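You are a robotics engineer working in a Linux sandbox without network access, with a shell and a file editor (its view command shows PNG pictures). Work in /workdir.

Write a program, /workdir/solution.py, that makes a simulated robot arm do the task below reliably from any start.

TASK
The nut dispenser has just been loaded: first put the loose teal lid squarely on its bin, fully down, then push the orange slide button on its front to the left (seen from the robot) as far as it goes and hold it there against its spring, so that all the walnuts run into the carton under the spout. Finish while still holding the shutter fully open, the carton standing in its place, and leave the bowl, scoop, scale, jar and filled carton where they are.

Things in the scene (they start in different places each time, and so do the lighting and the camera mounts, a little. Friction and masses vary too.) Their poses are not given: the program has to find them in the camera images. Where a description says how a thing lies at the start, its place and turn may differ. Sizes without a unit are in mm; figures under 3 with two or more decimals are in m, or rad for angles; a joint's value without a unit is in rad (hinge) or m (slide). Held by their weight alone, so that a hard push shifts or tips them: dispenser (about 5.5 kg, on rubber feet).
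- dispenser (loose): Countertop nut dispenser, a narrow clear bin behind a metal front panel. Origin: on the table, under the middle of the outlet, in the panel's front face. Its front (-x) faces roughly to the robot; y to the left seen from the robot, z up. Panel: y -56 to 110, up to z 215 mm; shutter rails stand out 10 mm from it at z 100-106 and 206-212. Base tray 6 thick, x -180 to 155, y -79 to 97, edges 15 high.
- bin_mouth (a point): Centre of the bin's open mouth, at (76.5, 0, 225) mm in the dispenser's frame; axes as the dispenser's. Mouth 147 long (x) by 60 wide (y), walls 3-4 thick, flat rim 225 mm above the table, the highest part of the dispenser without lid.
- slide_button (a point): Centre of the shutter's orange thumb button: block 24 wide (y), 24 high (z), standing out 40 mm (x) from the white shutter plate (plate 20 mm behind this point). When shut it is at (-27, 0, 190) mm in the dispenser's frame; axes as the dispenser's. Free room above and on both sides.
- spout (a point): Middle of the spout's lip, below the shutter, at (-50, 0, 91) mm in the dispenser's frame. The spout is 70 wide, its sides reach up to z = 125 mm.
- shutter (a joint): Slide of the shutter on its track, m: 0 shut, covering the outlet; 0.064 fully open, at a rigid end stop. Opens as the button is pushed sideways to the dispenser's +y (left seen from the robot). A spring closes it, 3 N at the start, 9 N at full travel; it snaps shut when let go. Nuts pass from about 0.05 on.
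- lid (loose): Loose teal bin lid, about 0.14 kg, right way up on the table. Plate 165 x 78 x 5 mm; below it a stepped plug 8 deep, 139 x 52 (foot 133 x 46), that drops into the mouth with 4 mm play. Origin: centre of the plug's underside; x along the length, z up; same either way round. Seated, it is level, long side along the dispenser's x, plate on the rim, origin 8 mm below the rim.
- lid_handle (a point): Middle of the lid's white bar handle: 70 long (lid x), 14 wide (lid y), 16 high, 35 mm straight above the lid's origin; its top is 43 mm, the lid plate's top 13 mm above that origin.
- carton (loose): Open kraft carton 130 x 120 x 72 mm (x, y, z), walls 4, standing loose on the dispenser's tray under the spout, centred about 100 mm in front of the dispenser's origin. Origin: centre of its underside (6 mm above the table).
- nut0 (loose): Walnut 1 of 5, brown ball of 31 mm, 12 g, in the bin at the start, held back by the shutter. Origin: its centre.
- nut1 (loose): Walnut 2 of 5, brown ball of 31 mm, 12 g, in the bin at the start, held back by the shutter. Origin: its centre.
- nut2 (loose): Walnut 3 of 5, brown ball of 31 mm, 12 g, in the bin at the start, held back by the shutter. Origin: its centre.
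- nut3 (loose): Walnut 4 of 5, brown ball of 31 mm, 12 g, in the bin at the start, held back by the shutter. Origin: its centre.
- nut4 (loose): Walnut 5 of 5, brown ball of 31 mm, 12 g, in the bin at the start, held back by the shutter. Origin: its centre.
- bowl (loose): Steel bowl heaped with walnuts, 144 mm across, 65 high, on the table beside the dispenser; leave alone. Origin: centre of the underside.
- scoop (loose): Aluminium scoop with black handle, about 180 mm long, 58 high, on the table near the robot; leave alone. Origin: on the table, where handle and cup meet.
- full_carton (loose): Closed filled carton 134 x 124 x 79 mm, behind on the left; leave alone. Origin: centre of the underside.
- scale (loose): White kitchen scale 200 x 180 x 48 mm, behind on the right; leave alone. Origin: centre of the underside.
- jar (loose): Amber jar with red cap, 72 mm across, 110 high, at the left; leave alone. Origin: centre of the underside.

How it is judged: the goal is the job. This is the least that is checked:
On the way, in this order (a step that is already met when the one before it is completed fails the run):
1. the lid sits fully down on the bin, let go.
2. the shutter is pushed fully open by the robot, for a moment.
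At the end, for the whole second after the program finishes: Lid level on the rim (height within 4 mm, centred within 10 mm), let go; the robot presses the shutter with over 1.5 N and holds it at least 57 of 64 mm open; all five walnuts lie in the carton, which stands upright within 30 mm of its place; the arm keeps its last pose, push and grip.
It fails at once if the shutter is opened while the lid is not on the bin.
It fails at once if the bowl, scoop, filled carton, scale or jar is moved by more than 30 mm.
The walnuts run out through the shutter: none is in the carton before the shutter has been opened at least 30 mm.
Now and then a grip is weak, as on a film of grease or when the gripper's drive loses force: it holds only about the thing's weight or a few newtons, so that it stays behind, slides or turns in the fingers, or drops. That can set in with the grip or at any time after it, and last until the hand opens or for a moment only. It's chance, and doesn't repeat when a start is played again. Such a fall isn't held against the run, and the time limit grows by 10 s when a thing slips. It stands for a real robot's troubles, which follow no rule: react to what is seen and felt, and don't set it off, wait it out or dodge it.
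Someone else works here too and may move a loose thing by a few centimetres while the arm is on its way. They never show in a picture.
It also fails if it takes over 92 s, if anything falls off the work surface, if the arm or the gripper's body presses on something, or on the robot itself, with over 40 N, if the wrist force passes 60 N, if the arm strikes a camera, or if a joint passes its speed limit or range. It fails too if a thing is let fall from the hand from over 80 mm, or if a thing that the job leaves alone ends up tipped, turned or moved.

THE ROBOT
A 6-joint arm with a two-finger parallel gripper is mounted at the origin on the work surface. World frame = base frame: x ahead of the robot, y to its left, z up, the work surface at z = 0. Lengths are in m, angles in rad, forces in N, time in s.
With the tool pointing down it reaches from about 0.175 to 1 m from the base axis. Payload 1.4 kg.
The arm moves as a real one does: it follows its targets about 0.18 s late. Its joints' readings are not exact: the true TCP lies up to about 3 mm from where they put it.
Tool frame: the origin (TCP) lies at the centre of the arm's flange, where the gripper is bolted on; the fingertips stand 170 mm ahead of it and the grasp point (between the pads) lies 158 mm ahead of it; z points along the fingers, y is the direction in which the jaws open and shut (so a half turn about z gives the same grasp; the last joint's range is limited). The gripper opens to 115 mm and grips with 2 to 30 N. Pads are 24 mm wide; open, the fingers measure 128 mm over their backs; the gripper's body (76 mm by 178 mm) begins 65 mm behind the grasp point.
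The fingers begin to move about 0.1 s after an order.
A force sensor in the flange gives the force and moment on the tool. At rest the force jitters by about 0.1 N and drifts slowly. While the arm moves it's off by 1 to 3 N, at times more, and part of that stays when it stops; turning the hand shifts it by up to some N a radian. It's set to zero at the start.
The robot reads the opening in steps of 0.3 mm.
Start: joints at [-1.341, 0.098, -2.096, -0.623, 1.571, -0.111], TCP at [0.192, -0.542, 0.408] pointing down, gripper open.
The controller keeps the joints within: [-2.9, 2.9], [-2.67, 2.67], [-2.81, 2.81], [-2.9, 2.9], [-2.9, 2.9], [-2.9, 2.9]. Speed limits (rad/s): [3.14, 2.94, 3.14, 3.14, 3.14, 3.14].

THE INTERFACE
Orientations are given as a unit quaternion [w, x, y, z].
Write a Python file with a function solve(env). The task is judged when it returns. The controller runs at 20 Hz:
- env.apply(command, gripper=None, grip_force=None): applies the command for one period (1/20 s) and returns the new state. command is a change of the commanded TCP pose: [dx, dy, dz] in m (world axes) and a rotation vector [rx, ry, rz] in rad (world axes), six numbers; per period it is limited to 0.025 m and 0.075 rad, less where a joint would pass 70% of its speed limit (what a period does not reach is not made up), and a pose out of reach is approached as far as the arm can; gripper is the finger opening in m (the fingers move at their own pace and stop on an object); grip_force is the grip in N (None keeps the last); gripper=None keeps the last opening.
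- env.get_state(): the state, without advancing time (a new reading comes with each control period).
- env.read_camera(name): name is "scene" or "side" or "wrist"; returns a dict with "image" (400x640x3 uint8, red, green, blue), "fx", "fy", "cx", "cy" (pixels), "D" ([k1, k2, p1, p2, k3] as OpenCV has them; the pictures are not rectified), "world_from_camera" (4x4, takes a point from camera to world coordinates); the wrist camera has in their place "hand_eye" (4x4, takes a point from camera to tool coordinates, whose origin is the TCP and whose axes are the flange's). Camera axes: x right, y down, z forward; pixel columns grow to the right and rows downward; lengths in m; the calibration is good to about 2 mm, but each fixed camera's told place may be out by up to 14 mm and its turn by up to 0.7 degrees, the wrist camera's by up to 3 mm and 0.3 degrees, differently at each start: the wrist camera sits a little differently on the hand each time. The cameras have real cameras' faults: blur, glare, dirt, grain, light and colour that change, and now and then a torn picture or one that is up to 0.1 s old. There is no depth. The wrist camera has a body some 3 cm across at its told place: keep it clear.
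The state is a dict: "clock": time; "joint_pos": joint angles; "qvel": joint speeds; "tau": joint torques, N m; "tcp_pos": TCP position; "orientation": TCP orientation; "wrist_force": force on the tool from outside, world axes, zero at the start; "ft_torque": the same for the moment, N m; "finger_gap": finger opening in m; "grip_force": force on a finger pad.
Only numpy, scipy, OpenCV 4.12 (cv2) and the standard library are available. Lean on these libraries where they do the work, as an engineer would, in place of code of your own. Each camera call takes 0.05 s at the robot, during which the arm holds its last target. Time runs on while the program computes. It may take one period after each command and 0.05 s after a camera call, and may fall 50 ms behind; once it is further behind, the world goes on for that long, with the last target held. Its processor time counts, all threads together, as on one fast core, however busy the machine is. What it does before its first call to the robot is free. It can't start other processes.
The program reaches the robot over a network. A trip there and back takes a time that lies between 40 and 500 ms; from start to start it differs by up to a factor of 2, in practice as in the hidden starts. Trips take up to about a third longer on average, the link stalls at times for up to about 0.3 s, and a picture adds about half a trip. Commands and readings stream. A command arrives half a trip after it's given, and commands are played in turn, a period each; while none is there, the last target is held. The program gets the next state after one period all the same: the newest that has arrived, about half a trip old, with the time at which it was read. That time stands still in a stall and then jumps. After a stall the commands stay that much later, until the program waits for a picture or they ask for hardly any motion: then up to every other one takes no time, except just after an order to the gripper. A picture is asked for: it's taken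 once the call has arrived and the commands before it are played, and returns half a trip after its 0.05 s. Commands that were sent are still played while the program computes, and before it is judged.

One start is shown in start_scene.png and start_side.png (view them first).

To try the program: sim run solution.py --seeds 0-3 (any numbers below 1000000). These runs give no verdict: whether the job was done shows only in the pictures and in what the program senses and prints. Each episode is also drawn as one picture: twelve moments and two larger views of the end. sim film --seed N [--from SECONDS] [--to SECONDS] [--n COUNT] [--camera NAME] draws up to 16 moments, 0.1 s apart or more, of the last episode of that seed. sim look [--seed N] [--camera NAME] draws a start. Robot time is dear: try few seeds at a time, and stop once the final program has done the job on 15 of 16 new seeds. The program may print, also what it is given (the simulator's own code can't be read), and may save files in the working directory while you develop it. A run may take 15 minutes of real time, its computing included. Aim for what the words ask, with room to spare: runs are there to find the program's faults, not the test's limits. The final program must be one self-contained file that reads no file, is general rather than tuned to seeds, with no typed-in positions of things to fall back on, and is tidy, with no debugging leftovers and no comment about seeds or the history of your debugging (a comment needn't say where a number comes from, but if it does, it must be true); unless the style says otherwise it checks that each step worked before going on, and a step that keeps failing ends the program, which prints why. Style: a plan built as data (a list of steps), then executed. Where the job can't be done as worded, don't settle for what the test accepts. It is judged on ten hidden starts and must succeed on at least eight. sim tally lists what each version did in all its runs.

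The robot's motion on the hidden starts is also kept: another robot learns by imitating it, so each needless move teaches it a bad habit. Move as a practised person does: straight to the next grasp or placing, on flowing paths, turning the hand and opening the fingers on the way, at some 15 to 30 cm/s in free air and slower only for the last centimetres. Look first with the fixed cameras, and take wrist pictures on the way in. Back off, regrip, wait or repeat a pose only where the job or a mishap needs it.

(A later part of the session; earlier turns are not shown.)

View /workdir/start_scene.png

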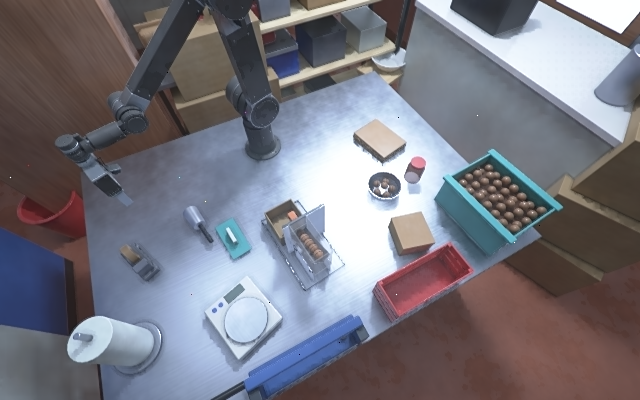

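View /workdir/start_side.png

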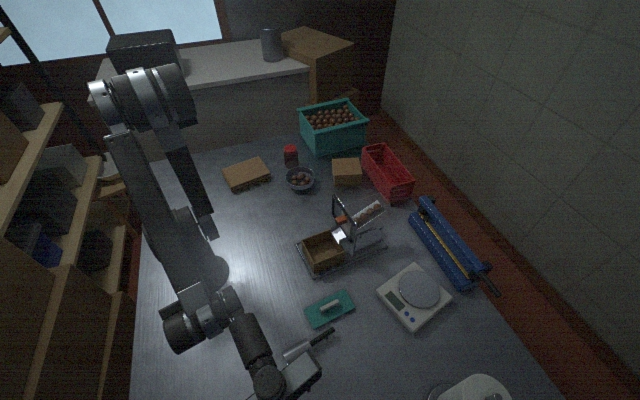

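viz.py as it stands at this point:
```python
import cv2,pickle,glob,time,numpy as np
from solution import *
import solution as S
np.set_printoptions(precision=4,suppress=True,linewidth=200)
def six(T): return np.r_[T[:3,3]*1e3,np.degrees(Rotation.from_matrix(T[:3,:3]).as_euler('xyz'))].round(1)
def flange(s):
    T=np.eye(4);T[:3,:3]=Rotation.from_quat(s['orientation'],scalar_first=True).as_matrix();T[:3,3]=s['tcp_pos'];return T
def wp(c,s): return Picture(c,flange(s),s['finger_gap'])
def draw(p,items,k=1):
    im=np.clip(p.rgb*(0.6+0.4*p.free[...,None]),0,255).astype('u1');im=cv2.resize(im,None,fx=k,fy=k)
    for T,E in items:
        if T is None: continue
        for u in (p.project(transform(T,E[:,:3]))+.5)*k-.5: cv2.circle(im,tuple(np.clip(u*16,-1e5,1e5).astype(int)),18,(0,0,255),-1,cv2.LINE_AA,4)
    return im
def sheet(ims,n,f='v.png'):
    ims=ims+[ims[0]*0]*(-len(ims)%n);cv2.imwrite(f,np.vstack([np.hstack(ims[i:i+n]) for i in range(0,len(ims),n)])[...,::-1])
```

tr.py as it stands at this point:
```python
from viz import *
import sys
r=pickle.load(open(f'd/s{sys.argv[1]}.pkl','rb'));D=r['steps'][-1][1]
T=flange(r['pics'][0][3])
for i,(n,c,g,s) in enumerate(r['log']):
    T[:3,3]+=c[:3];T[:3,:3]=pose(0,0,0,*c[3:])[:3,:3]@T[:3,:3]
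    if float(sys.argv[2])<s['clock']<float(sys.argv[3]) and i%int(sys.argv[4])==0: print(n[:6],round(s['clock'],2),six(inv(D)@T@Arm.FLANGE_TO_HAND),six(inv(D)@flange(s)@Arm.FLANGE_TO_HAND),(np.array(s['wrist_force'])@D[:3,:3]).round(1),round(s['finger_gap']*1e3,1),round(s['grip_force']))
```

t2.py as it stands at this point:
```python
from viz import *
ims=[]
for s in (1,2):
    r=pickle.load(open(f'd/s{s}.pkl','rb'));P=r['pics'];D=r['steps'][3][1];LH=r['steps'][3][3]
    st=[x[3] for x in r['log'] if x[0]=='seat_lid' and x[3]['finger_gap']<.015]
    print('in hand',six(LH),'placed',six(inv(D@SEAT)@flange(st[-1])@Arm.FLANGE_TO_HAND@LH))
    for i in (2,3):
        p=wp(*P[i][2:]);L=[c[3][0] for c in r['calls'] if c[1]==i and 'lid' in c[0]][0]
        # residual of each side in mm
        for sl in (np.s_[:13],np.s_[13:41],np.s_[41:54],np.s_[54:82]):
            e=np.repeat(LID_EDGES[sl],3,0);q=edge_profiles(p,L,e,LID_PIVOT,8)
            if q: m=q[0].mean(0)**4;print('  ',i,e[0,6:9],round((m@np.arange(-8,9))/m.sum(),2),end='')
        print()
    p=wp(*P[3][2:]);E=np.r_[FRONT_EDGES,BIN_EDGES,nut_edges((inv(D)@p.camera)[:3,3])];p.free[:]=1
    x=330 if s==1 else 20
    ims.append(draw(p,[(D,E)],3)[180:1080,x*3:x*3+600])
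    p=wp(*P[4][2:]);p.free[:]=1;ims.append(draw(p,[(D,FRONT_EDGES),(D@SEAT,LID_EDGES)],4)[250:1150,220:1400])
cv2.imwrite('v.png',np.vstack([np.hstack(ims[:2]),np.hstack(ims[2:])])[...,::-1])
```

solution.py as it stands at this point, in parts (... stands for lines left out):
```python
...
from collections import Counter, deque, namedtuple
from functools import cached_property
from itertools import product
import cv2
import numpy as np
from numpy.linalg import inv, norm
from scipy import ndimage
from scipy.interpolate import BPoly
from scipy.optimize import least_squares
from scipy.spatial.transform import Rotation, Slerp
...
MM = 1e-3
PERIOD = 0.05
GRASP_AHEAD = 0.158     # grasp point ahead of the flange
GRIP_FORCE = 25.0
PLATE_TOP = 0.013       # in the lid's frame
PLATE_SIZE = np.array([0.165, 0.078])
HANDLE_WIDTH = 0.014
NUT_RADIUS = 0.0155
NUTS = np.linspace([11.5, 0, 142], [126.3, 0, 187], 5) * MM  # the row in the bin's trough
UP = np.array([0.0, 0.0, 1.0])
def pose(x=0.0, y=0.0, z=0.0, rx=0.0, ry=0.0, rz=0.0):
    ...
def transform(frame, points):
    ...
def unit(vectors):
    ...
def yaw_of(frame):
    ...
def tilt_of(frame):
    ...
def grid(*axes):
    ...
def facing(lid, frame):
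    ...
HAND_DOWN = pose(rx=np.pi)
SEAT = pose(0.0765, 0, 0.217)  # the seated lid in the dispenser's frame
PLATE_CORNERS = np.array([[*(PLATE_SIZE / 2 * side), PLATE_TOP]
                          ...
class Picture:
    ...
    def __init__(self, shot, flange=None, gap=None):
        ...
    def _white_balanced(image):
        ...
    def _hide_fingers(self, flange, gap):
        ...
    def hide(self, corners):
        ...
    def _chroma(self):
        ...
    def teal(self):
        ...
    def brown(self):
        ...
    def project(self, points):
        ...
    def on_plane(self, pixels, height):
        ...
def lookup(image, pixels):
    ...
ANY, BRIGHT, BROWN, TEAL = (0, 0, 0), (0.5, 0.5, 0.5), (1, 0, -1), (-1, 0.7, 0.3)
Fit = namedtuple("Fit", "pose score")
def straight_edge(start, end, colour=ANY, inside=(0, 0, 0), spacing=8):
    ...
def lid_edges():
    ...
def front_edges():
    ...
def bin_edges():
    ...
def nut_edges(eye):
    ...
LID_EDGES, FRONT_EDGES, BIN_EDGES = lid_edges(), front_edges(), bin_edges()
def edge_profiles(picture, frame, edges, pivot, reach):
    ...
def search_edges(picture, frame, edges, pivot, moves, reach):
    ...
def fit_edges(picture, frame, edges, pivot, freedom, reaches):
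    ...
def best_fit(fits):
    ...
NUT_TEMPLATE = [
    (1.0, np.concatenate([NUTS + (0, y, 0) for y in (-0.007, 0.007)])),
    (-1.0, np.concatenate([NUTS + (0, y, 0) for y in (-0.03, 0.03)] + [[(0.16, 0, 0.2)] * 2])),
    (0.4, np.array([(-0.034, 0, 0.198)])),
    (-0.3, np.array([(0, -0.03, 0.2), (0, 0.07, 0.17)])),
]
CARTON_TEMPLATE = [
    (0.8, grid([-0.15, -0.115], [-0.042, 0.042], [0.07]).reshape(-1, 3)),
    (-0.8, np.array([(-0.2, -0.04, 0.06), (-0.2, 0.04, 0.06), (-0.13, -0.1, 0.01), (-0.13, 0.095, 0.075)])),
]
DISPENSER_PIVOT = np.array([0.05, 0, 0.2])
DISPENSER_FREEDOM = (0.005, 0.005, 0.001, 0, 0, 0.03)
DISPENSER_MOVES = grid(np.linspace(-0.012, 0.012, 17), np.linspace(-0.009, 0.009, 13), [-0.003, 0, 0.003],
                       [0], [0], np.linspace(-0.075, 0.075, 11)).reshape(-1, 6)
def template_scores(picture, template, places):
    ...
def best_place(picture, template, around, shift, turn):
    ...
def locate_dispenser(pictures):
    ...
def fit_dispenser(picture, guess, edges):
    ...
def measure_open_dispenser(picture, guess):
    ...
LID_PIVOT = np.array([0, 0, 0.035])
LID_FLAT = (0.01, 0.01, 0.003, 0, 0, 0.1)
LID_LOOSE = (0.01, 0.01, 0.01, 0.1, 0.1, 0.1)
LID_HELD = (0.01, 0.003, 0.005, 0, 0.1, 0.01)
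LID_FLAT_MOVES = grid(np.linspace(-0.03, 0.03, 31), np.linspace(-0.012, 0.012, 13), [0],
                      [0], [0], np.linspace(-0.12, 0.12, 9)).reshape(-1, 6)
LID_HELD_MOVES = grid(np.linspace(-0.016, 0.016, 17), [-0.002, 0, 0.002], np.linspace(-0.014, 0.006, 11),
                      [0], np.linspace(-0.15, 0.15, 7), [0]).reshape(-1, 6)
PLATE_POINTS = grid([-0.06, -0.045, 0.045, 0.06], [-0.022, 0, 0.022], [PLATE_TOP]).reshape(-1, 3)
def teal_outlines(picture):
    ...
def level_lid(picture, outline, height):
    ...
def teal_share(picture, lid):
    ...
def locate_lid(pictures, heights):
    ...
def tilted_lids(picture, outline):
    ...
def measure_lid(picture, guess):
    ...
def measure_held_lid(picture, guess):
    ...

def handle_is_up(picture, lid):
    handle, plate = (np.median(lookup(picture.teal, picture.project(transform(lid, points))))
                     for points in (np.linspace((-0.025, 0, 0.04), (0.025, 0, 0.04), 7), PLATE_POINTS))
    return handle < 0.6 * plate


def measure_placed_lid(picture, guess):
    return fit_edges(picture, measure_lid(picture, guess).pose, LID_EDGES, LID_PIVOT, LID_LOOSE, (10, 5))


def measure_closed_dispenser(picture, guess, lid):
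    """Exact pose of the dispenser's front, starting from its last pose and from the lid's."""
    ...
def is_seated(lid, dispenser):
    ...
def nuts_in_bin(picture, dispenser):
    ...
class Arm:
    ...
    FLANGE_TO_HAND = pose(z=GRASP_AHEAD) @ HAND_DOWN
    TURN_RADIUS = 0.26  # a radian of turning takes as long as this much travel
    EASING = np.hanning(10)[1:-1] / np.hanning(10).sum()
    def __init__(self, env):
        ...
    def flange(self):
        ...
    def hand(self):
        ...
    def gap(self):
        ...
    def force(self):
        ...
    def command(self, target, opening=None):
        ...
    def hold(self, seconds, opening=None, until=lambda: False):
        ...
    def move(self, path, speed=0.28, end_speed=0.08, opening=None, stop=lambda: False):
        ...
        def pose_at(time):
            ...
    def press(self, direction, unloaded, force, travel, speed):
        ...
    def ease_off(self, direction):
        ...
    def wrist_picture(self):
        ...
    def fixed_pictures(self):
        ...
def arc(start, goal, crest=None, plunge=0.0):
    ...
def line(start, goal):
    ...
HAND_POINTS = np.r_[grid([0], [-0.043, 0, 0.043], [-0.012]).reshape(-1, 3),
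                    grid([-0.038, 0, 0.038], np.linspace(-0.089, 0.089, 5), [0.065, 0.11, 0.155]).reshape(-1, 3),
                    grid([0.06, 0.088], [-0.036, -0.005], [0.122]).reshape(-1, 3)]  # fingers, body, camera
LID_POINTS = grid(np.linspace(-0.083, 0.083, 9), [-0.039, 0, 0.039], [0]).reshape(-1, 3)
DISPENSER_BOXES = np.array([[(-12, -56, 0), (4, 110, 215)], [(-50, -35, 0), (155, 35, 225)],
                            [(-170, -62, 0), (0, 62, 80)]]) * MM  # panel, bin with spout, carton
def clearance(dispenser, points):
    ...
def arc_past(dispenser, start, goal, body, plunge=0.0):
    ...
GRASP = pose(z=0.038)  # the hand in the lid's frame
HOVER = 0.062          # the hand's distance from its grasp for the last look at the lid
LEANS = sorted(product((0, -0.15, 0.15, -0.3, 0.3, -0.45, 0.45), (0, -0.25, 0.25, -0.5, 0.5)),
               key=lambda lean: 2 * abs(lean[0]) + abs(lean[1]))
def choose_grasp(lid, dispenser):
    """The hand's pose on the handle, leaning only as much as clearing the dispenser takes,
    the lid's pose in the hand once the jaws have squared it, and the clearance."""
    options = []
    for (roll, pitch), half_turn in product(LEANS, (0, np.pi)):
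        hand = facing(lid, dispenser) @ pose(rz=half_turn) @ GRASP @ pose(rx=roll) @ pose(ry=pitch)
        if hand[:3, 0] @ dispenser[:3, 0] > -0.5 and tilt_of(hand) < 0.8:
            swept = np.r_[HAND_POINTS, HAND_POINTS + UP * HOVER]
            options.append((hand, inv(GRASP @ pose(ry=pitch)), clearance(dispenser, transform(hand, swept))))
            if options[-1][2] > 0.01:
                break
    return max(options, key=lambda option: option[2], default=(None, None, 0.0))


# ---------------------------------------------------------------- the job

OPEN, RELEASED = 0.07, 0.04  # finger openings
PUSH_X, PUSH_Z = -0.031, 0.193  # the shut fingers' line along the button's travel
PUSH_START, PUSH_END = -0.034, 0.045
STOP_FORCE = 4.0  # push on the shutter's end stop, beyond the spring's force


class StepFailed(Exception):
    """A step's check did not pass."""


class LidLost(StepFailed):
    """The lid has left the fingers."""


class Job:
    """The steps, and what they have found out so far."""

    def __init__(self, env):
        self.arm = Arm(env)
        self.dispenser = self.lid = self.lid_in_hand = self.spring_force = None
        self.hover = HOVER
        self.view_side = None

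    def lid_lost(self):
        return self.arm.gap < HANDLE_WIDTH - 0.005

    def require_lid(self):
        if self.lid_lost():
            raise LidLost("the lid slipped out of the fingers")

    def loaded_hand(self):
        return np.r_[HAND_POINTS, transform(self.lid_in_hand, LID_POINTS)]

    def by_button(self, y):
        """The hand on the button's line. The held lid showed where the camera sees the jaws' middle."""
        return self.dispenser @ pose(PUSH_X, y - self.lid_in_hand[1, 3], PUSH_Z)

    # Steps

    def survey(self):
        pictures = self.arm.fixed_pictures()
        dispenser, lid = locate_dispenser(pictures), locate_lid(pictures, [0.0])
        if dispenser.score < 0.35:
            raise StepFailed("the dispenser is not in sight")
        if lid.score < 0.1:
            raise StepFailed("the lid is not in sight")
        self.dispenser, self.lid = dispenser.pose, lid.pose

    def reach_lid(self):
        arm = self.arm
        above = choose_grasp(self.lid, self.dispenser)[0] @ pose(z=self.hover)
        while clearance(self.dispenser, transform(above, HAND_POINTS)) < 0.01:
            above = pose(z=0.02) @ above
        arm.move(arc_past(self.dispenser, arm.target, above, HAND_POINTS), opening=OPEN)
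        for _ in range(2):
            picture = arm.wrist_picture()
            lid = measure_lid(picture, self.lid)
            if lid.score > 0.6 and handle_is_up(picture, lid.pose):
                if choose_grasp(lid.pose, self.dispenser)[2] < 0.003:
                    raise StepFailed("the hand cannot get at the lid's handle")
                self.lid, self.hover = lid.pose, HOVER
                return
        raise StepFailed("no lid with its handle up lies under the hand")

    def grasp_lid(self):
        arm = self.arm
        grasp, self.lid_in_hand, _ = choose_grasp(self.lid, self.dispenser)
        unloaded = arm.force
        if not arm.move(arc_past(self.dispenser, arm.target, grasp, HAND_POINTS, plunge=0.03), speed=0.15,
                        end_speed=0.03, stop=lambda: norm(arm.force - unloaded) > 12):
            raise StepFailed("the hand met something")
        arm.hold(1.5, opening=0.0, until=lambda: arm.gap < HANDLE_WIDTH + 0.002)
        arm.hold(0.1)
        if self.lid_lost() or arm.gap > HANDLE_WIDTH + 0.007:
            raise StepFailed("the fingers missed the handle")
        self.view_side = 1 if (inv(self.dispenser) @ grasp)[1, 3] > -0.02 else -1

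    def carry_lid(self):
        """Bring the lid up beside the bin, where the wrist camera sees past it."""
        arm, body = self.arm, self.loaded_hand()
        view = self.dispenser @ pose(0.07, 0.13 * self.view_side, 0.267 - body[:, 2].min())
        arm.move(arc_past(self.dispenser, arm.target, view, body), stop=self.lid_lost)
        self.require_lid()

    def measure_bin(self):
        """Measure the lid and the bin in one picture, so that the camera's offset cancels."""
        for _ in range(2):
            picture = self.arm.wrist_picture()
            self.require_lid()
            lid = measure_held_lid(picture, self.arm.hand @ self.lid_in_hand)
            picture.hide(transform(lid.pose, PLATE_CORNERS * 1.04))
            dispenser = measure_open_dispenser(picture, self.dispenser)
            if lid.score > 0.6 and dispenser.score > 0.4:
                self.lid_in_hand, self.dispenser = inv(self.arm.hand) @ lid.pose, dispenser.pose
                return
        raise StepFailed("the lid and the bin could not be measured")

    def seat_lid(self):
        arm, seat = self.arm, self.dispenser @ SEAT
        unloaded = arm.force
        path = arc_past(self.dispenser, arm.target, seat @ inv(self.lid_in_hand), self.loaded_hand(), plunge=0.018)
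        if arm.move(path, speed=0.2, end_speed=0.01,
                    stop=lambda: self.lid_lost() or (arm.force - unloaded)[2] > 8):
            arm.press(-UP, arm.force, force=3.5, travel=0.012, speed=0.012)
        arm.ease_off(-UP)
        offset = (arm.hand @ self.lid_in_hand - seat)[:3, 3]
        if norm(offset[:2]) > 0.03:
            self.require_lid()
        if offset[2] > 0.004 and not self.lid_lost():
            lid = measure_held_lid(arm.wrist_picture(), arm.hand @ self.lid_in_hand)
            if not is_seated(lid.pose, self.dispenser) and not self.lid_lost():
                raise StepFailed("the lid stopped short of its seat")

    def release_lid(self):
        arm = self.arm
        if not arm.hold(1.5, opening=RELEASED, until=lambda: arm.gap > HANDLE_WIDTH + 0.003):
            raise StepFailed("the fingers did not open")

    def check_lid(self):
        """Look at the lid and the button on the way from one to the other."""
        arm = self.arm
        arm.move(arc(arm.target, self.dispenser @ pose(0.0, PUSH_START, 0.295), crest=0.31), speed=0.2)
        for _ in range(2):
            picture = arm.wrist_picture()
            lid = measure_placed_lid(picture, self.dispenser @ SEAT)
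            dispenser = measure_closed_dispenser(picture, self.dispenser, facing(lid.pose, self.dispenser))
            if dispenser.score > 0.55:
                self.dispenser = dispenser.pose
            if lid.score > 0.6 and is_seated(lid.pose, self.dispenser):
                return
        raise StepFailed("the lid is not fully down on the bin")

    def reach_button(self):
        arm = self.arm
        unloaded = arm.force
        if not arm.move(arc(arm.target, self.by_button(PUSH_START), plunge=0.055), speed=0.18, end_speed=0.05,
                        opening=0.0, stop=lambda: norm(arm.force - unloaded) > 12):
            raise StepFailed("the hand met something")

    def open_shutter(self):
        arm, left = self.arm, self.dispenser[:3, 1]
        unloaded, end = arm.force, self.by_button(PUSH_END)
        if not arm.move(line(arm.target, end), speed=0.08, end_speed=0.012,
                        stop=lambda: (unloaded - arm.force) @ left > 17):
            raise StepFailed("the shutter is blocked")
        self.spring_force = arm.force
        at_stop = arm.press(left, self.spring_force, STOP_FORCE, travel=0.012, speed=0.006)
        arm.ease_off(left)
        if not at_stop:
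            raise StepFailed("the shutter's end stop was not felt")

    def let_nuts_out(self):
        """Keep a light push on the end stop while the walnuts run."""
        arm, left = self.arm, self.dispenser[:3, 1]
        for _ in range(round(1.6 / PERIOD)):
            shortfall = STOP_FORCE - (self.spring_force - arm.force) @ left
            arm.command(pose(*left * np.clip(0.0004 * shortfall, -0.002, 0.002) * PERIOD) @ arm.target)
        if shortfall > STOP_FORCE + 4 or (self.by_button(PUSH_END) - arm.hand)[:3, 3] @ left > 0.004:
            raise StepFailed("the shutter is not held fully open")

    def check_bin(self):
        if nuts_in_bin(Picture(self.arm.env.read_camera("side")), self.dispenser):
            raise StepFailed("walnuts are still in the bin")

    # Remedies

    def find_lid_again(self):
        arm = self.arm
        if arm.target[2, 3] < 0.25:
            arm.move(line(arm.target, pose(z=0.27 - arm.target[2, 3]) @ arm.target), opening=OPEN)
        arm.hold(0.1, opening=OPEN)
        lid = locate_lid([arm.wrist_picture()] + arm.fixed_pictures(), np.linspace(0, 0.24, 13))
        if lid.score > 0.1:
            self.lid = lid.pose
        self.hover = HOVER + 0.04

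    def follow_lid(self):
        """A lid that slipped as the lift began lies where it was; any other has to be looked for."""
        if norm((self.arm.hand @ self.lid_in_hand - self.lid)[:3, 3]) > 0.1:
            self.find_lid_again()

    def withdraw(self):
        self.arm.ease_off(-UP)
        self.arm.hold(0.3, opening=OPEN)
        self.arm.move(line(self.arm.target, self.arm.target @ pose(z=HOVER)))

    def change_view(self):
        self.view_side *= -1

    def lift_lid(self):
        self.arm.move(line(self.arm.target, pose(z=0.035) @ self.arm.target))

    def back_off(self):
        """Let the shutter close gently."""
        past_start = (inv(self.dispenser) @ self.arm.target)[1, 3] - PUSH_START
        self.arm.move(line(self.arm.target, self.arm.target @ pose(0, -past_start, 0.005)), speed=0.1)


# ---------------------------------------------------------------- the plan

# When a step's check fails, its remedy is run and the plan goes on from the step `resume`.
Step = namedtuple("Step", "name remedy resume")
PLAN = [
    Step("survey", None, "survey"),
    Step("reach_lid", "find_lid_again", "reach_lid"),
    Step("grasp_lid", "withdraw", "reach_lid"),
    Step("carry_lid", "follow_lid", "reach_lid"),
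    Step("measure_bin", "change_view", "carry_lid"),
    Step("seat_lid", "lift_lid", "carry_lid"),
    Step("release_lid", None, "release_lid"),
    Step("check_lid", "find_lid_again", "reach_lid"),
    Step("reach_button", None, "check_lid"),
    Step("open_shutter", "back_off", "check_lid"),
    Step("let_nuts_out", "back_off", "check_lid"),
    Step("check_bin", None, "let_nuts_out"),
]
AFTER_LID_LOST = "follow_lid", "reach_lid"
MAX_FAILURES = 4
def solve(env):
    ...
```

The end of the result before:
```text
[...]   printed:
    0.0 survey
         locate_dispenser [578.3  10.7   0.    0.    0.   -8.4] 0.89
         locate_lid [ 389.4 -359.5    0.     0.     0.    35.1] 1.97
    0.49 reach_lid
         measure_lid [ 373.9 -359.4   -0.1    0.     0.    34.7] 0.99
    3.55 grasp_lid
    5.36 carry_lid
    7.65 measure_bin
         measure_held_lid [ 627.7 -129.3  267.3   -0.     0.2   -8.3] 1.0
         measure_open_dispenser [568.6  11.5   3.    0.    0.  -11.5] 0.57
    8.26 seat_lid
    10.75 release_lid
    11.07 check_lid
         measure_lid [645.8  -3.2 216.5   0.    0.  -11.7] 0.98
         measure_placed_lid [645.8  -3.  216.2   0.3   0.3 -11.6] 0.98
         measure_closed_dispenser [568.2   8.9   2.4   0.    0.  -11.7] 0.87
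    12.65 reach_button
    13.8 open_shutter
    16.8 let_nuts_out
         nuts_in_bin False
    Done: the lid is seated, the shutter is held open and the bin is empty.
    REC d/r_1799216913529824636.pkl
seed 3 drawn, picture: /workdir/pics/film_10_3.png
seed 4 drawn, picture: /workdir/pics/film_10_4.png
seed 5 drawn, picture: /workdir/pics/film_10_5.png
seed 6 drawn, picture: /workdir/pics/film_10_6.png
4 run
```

```bash
cd /workdir; cat > ends.py <<'E'
from viz import *
import sys,os
seeds=range(int(sys.argv[1]),int(sys.argv[2])+1);ims=[];fits=[]
for s in seeds:
    f=max(glob.glob(f'pics/film_*_{s}.png'),key=os.path.getmtime);im=cv2.resize(cv2.imread(f)[675:,:,::-1],None,fx=.75,fy=.75,interpolation=cv2.INTER_AREA)
    cv2.putText(im,str(s),(10,45),0,1,(255,255,0),2);ims.append(im)
    r=pickle.load(open(f'd/s{s}.pkl','rb'));D=r['steps'][-1][1]
    F=lambda n:np.array([x[3]['wrist_force'] for x in r['log'] if x[0] in n])@D[:3,:3]
    try:
        a=F(['seat_lid','release_lid']);b=F(['open_shutter','let_nuts_out']);g=F(['grasp_lid'])
        L=[c[3][0] for c in r['calls'] if c[0]=='measure_placed_lid'][-1]
        D0,LH=[(x[1],x[3]) for x in r['steps'] if x[0]=='seat_lid'][-1];st=[x[3] for x in r['log'] if x[0]=='seat_lid'][-1]
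        print(s,'grasp',norm(g-g[0],axis=1).max().round(1),'seat',(a-a[0])[:,2].max().round(1),'push peak/end',(b[0]-b)[:,1].max().round(1),(b[0]-b)[-1,1].round(1),'end y',round(six(inv(D)@flange(r['log'][-1][3])@Arm.FLANGE_TO_HAND)[1]+LH[1,3]*1e3,1),'contact',six(inv(D0@SEAT)@flange(st)@Arm.FLANGE_TO_HAND@LH)[:3],'lid err',six(inv(D@SEAT)@facing(L,D)))
    except Exception as e: print(s,repr(e))
sheet(ims,2)
E
python3 ends.py 3 6; python3 tr.py 3 16 20.5 3
```

View /workdir/v.png

```text
3 grasp 2.1 seat 20.0 push peak/end 18.3 10.9 end y 44.2 contact [ 2.9 -0.3 -0.3] lid err [ 3.9 -1.1 -0.1  0.2  0.1 -0.1]
4 grasp 2.7 seat 14.7 push peak/end 18.4 10.0 end y 44.4 contact [ 0.9  0.  -1.6] lid err [ 4.3  0.2  0.7  0.2  0.3 -0.3]
5 grasp 2.5 seat 17.0 push peak/end 20.2 9.0 end y 44.3 contact [ 1.6  0.1 -3.3] lid err [ 3.2  0.4 -0.2  0.  -0.3 -0.1]
6 grasp 2.6 seat 13.6 push peak/end 17.3 9.3 end y 48.4 contact [ 1.9 -0.  -3.4] lid err [ 1.9  4.1 -3.3  0.3  0.3  0.1]
open_s 16.15 [-31.   41.9 193.   -0.   -0.   -0. ] [-30.8  28.1 193.1  -0.2  -0.   -0. ] [ 2.6 -8.6 -5.3] 0.3 4
open_s 16.3 [-31.   44.1 193.   -0.   -0.   -0. ] [-30.8  35.4 193.1  -0.2  -0.   -0. ] [ 4.6 -9.5 -5.8] 0.3 4
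open_s 16.45 [-31.   44.5 193.   -0.   -0.   -0. ] [-30.8  39.9 193.2  -0.2  -0.   -0.1] [ 1.9 -9.5 -3. ] 0.3 5
open_s 16.6 [-31.   45.1 193.   -0.   -0.   -0. ] [-30.9  42.2 193.2  -0.3  -0.   -0.1] [-1.8 -9.2 -1.1] 0.3 5
open_s 16.75 [-31.  46. 193.  -0.  -0.  -0.] [-30.9  43.  193.3  -0.3  -0.   -0.1] [ -2.  -10.1  -0.6] 0.3 5
open_s 16.9 [-31.   46.9 193.   -0.   -0.   -0. ] [-30.9  43.6 193.3  -0.3  -0.   -0.1] [-1.5 -9.7 -0.8] 0.3 5
open_s 17.05 [-31.   47.8 193.   -0.   -0.   -0. ] [-30.9  44.  193.3  -0.4  -0.   -0.1] [ -0.5 -12.2  -1.1] 0.3 6
open_s 17.21 [-31.   48.7 193.   -0.   -0.   -0. ] [-31.   44.1 193.3  -0.5  -0.   -0.1] [  0.8 -15.5  -1.9] 0.3 8
let_nu 17.34 [-31.   44.3 193.   -0.   -0.   -0. ] [-31.   44.2 193.3  -0.6  -0.   -0.2] [  1.2 -17.7  -2.5] 0.3 9
let_nu 17.5 [-31.   44.1 193.   -0.   -0.   -0. ] [-31.   44.  193.3  -0.5  -0.   -0.1] [  0.3 -13.9  -2.2] 0.3 7
let_nu 17.65 [-31.   44.1 193.   -0.   -0.   -0. ] [-30.9  43.9 193.3  -0.3  -0.1  -0.1] [-0.8 -9.  -1.1] 0.3 4
let_nu 17.8 [-31.   44.4 193.   -0.   -0.   -0. ] [-30.9  43.7 193.3  -0.3  -0.1  -0. ] [-1.1 -8.6 -0.8] 0.3 4
let_nu 17.95 [-31.   44.7 193.   -0.   -0.   -0. ] [-30.9  43.7 193.3  -0.3  -0.1  -0. ] [-1.1 -8.4 -1. ] 0.3 4
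let_nu 18.1 [-31.  45. 193.  -0.  -0.  -0.] [-30.9  43.7 193.3  -0.3  -0.1  -0. ] [-1.1 -8.6 -1.1] 0.3 4
let_nu 18.25 [-31.   45.3 193.   -0.   -0.   -0. ] [-30.9  43.7 193.3  -0.3  -0.1  -0. ] [-1.  -8.7 -1. ] 0.3 4
let_nu 18.4 [-31.   45.6 193.   -0.   -0.   -0. ] [-30.9  43.7 193.3  -0.3  -0.1  -0.1] [-1.1 -8.7 -0.8] 0.3 4
let_nu 18.54 [-31.   45.9 193.   -0.   -0.   -0. ] [-30.9  43.7 193.3  -0.3  -0.1  -0.1] [-1.1 -9.6 -0.9] 0.3 5
let_nu 18.69 [-31.   46.1 193.   -0.   -0.   -0. ] [-30.9  43.9 193.3  -0.3  -0.1  -0.1] [ -0.7 -10.   -1.4] 0.3 5
let_nu 18.85 [-31.   46.3 193.   -0.   -0.   -0. ] [-30.9  43.9 193.3  -0.3  -0.1  -0.1] [ -0.4 -11.2  -1.5] 0.3 6
```

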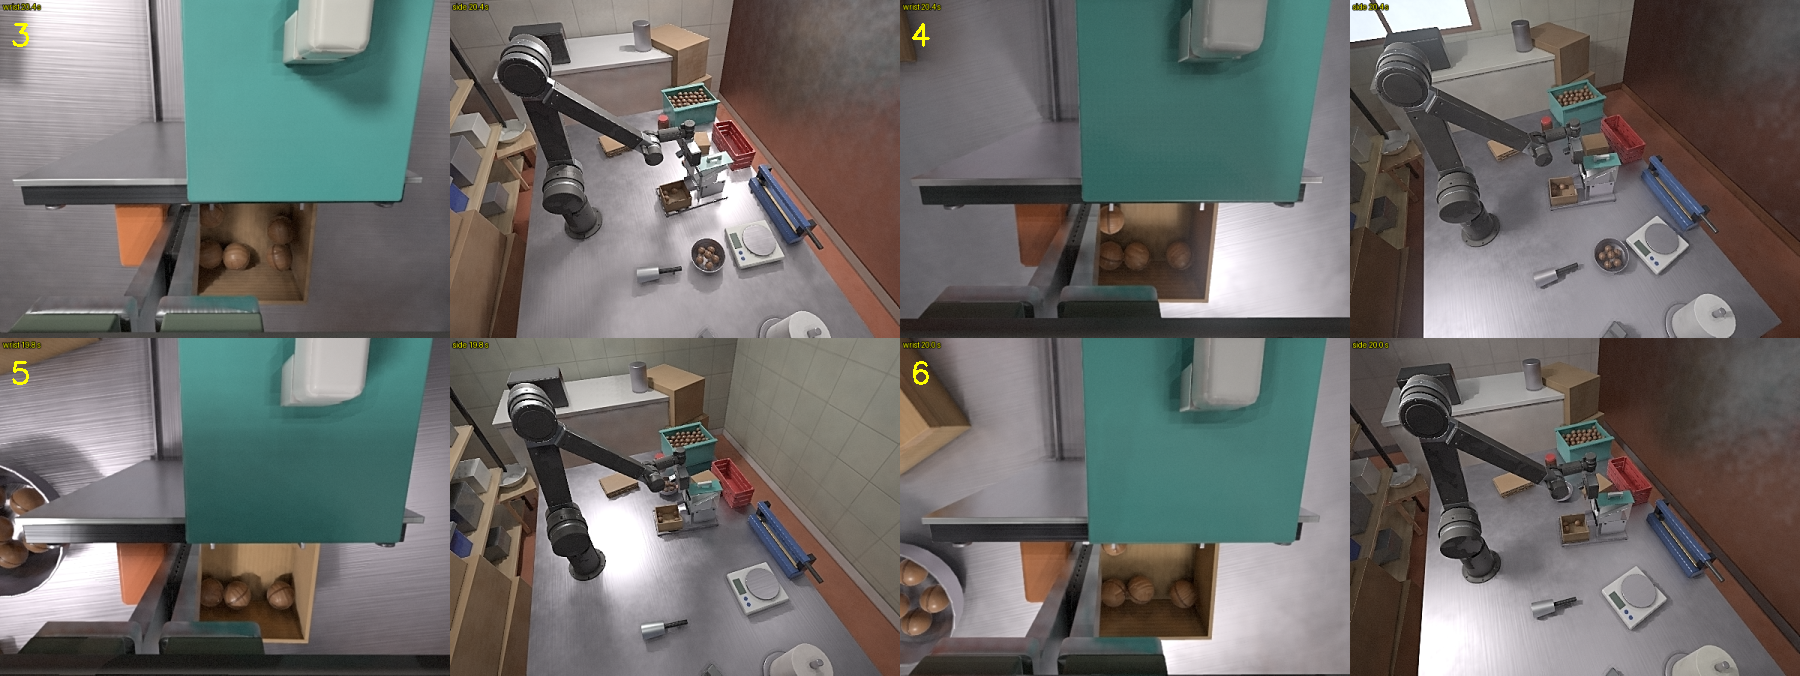

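```bash
cd /workdir; cat > t3.py <<'E'
from viz import *
import sys
ims=[]
for s in range(int(sys.argv[1]),int(sys.argv[2])+1):
    r=pickle.load(open(f'd/s{s}.pkl','rb'));P=r['pics']
    C=lambda n:[c for c in r['calls'] if c[0]==n][-1]
    H=lambda n:flange([x[3] for x in r['log'] if x[0]==n][-1])@Arm.FLANGE_TO_HAND
    LH=r['steps'][-1][3]
    c=C('measure_open_dispenser');p=wp(*P[c[1]][2:]);L=C('measure_held_lid')[3][0];p.hide(transform(L,PLATE_CORNERS*1.04));D=measure_open_dispenser(p,*c[2])
    ims.append(draw(p,[(D.pose,np.r_[FRONT_EDGES,BIN_EDGES,nut_edges((inv(D.pose)@p.camera)[:3,3])])]))
    c=C('measure_closed_dispenser');p=wp(*P[c[1]][2:]);D2=measure_closed_dispenser(p,*c[2]);ims.append(draw(p,[(D2.pose,FRONT_EDGES),(c[2][1],LID_EDGES)])[:,:320])
    ims[-2:]=[np.hstack(ims[-2:])]
    print(s,'table',six(H('grasp_lid')@LH)[2],'open',six(D.pose)[2],round(D.score,2),'contact',round(six(H('seat_lid')@LH)[2]-217,1),'lid',round(six(c[2][1])[2]-217,1),'closed',six(D2.pose)[2],'closed-open',six(inv(D.pose)@D2.pose))
sheet(ims,2)
E
python3 t3.py 3 6
```

View /workdir/v.png

```text
3 table -0.5 open -1.1 0.53 contact -1.4 lid -1.9 closed -1.7 closed-open [-2.   1.9 -0.6  0.   0.   0.1]
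4 table -4.6 open -3.6 0.65 contact -5.2 lid -5.3 closed -6.0 closed-open [-3.2  0.5 -2.4  0.   0.   0.4]
5 table -3.9 open -1.0 0.62 contact -4.4 lid -4.5 closed -4.3 closed-open [-1.2  0.6 -3.3  0.   0.  -0. ]
6 table 0.3 open 3.0 0.57 contact -0.4 lid -0.8 closed 2.4 closed-open [ 0.2 -2.6 -0.5  0.   0.  -0.2]
```

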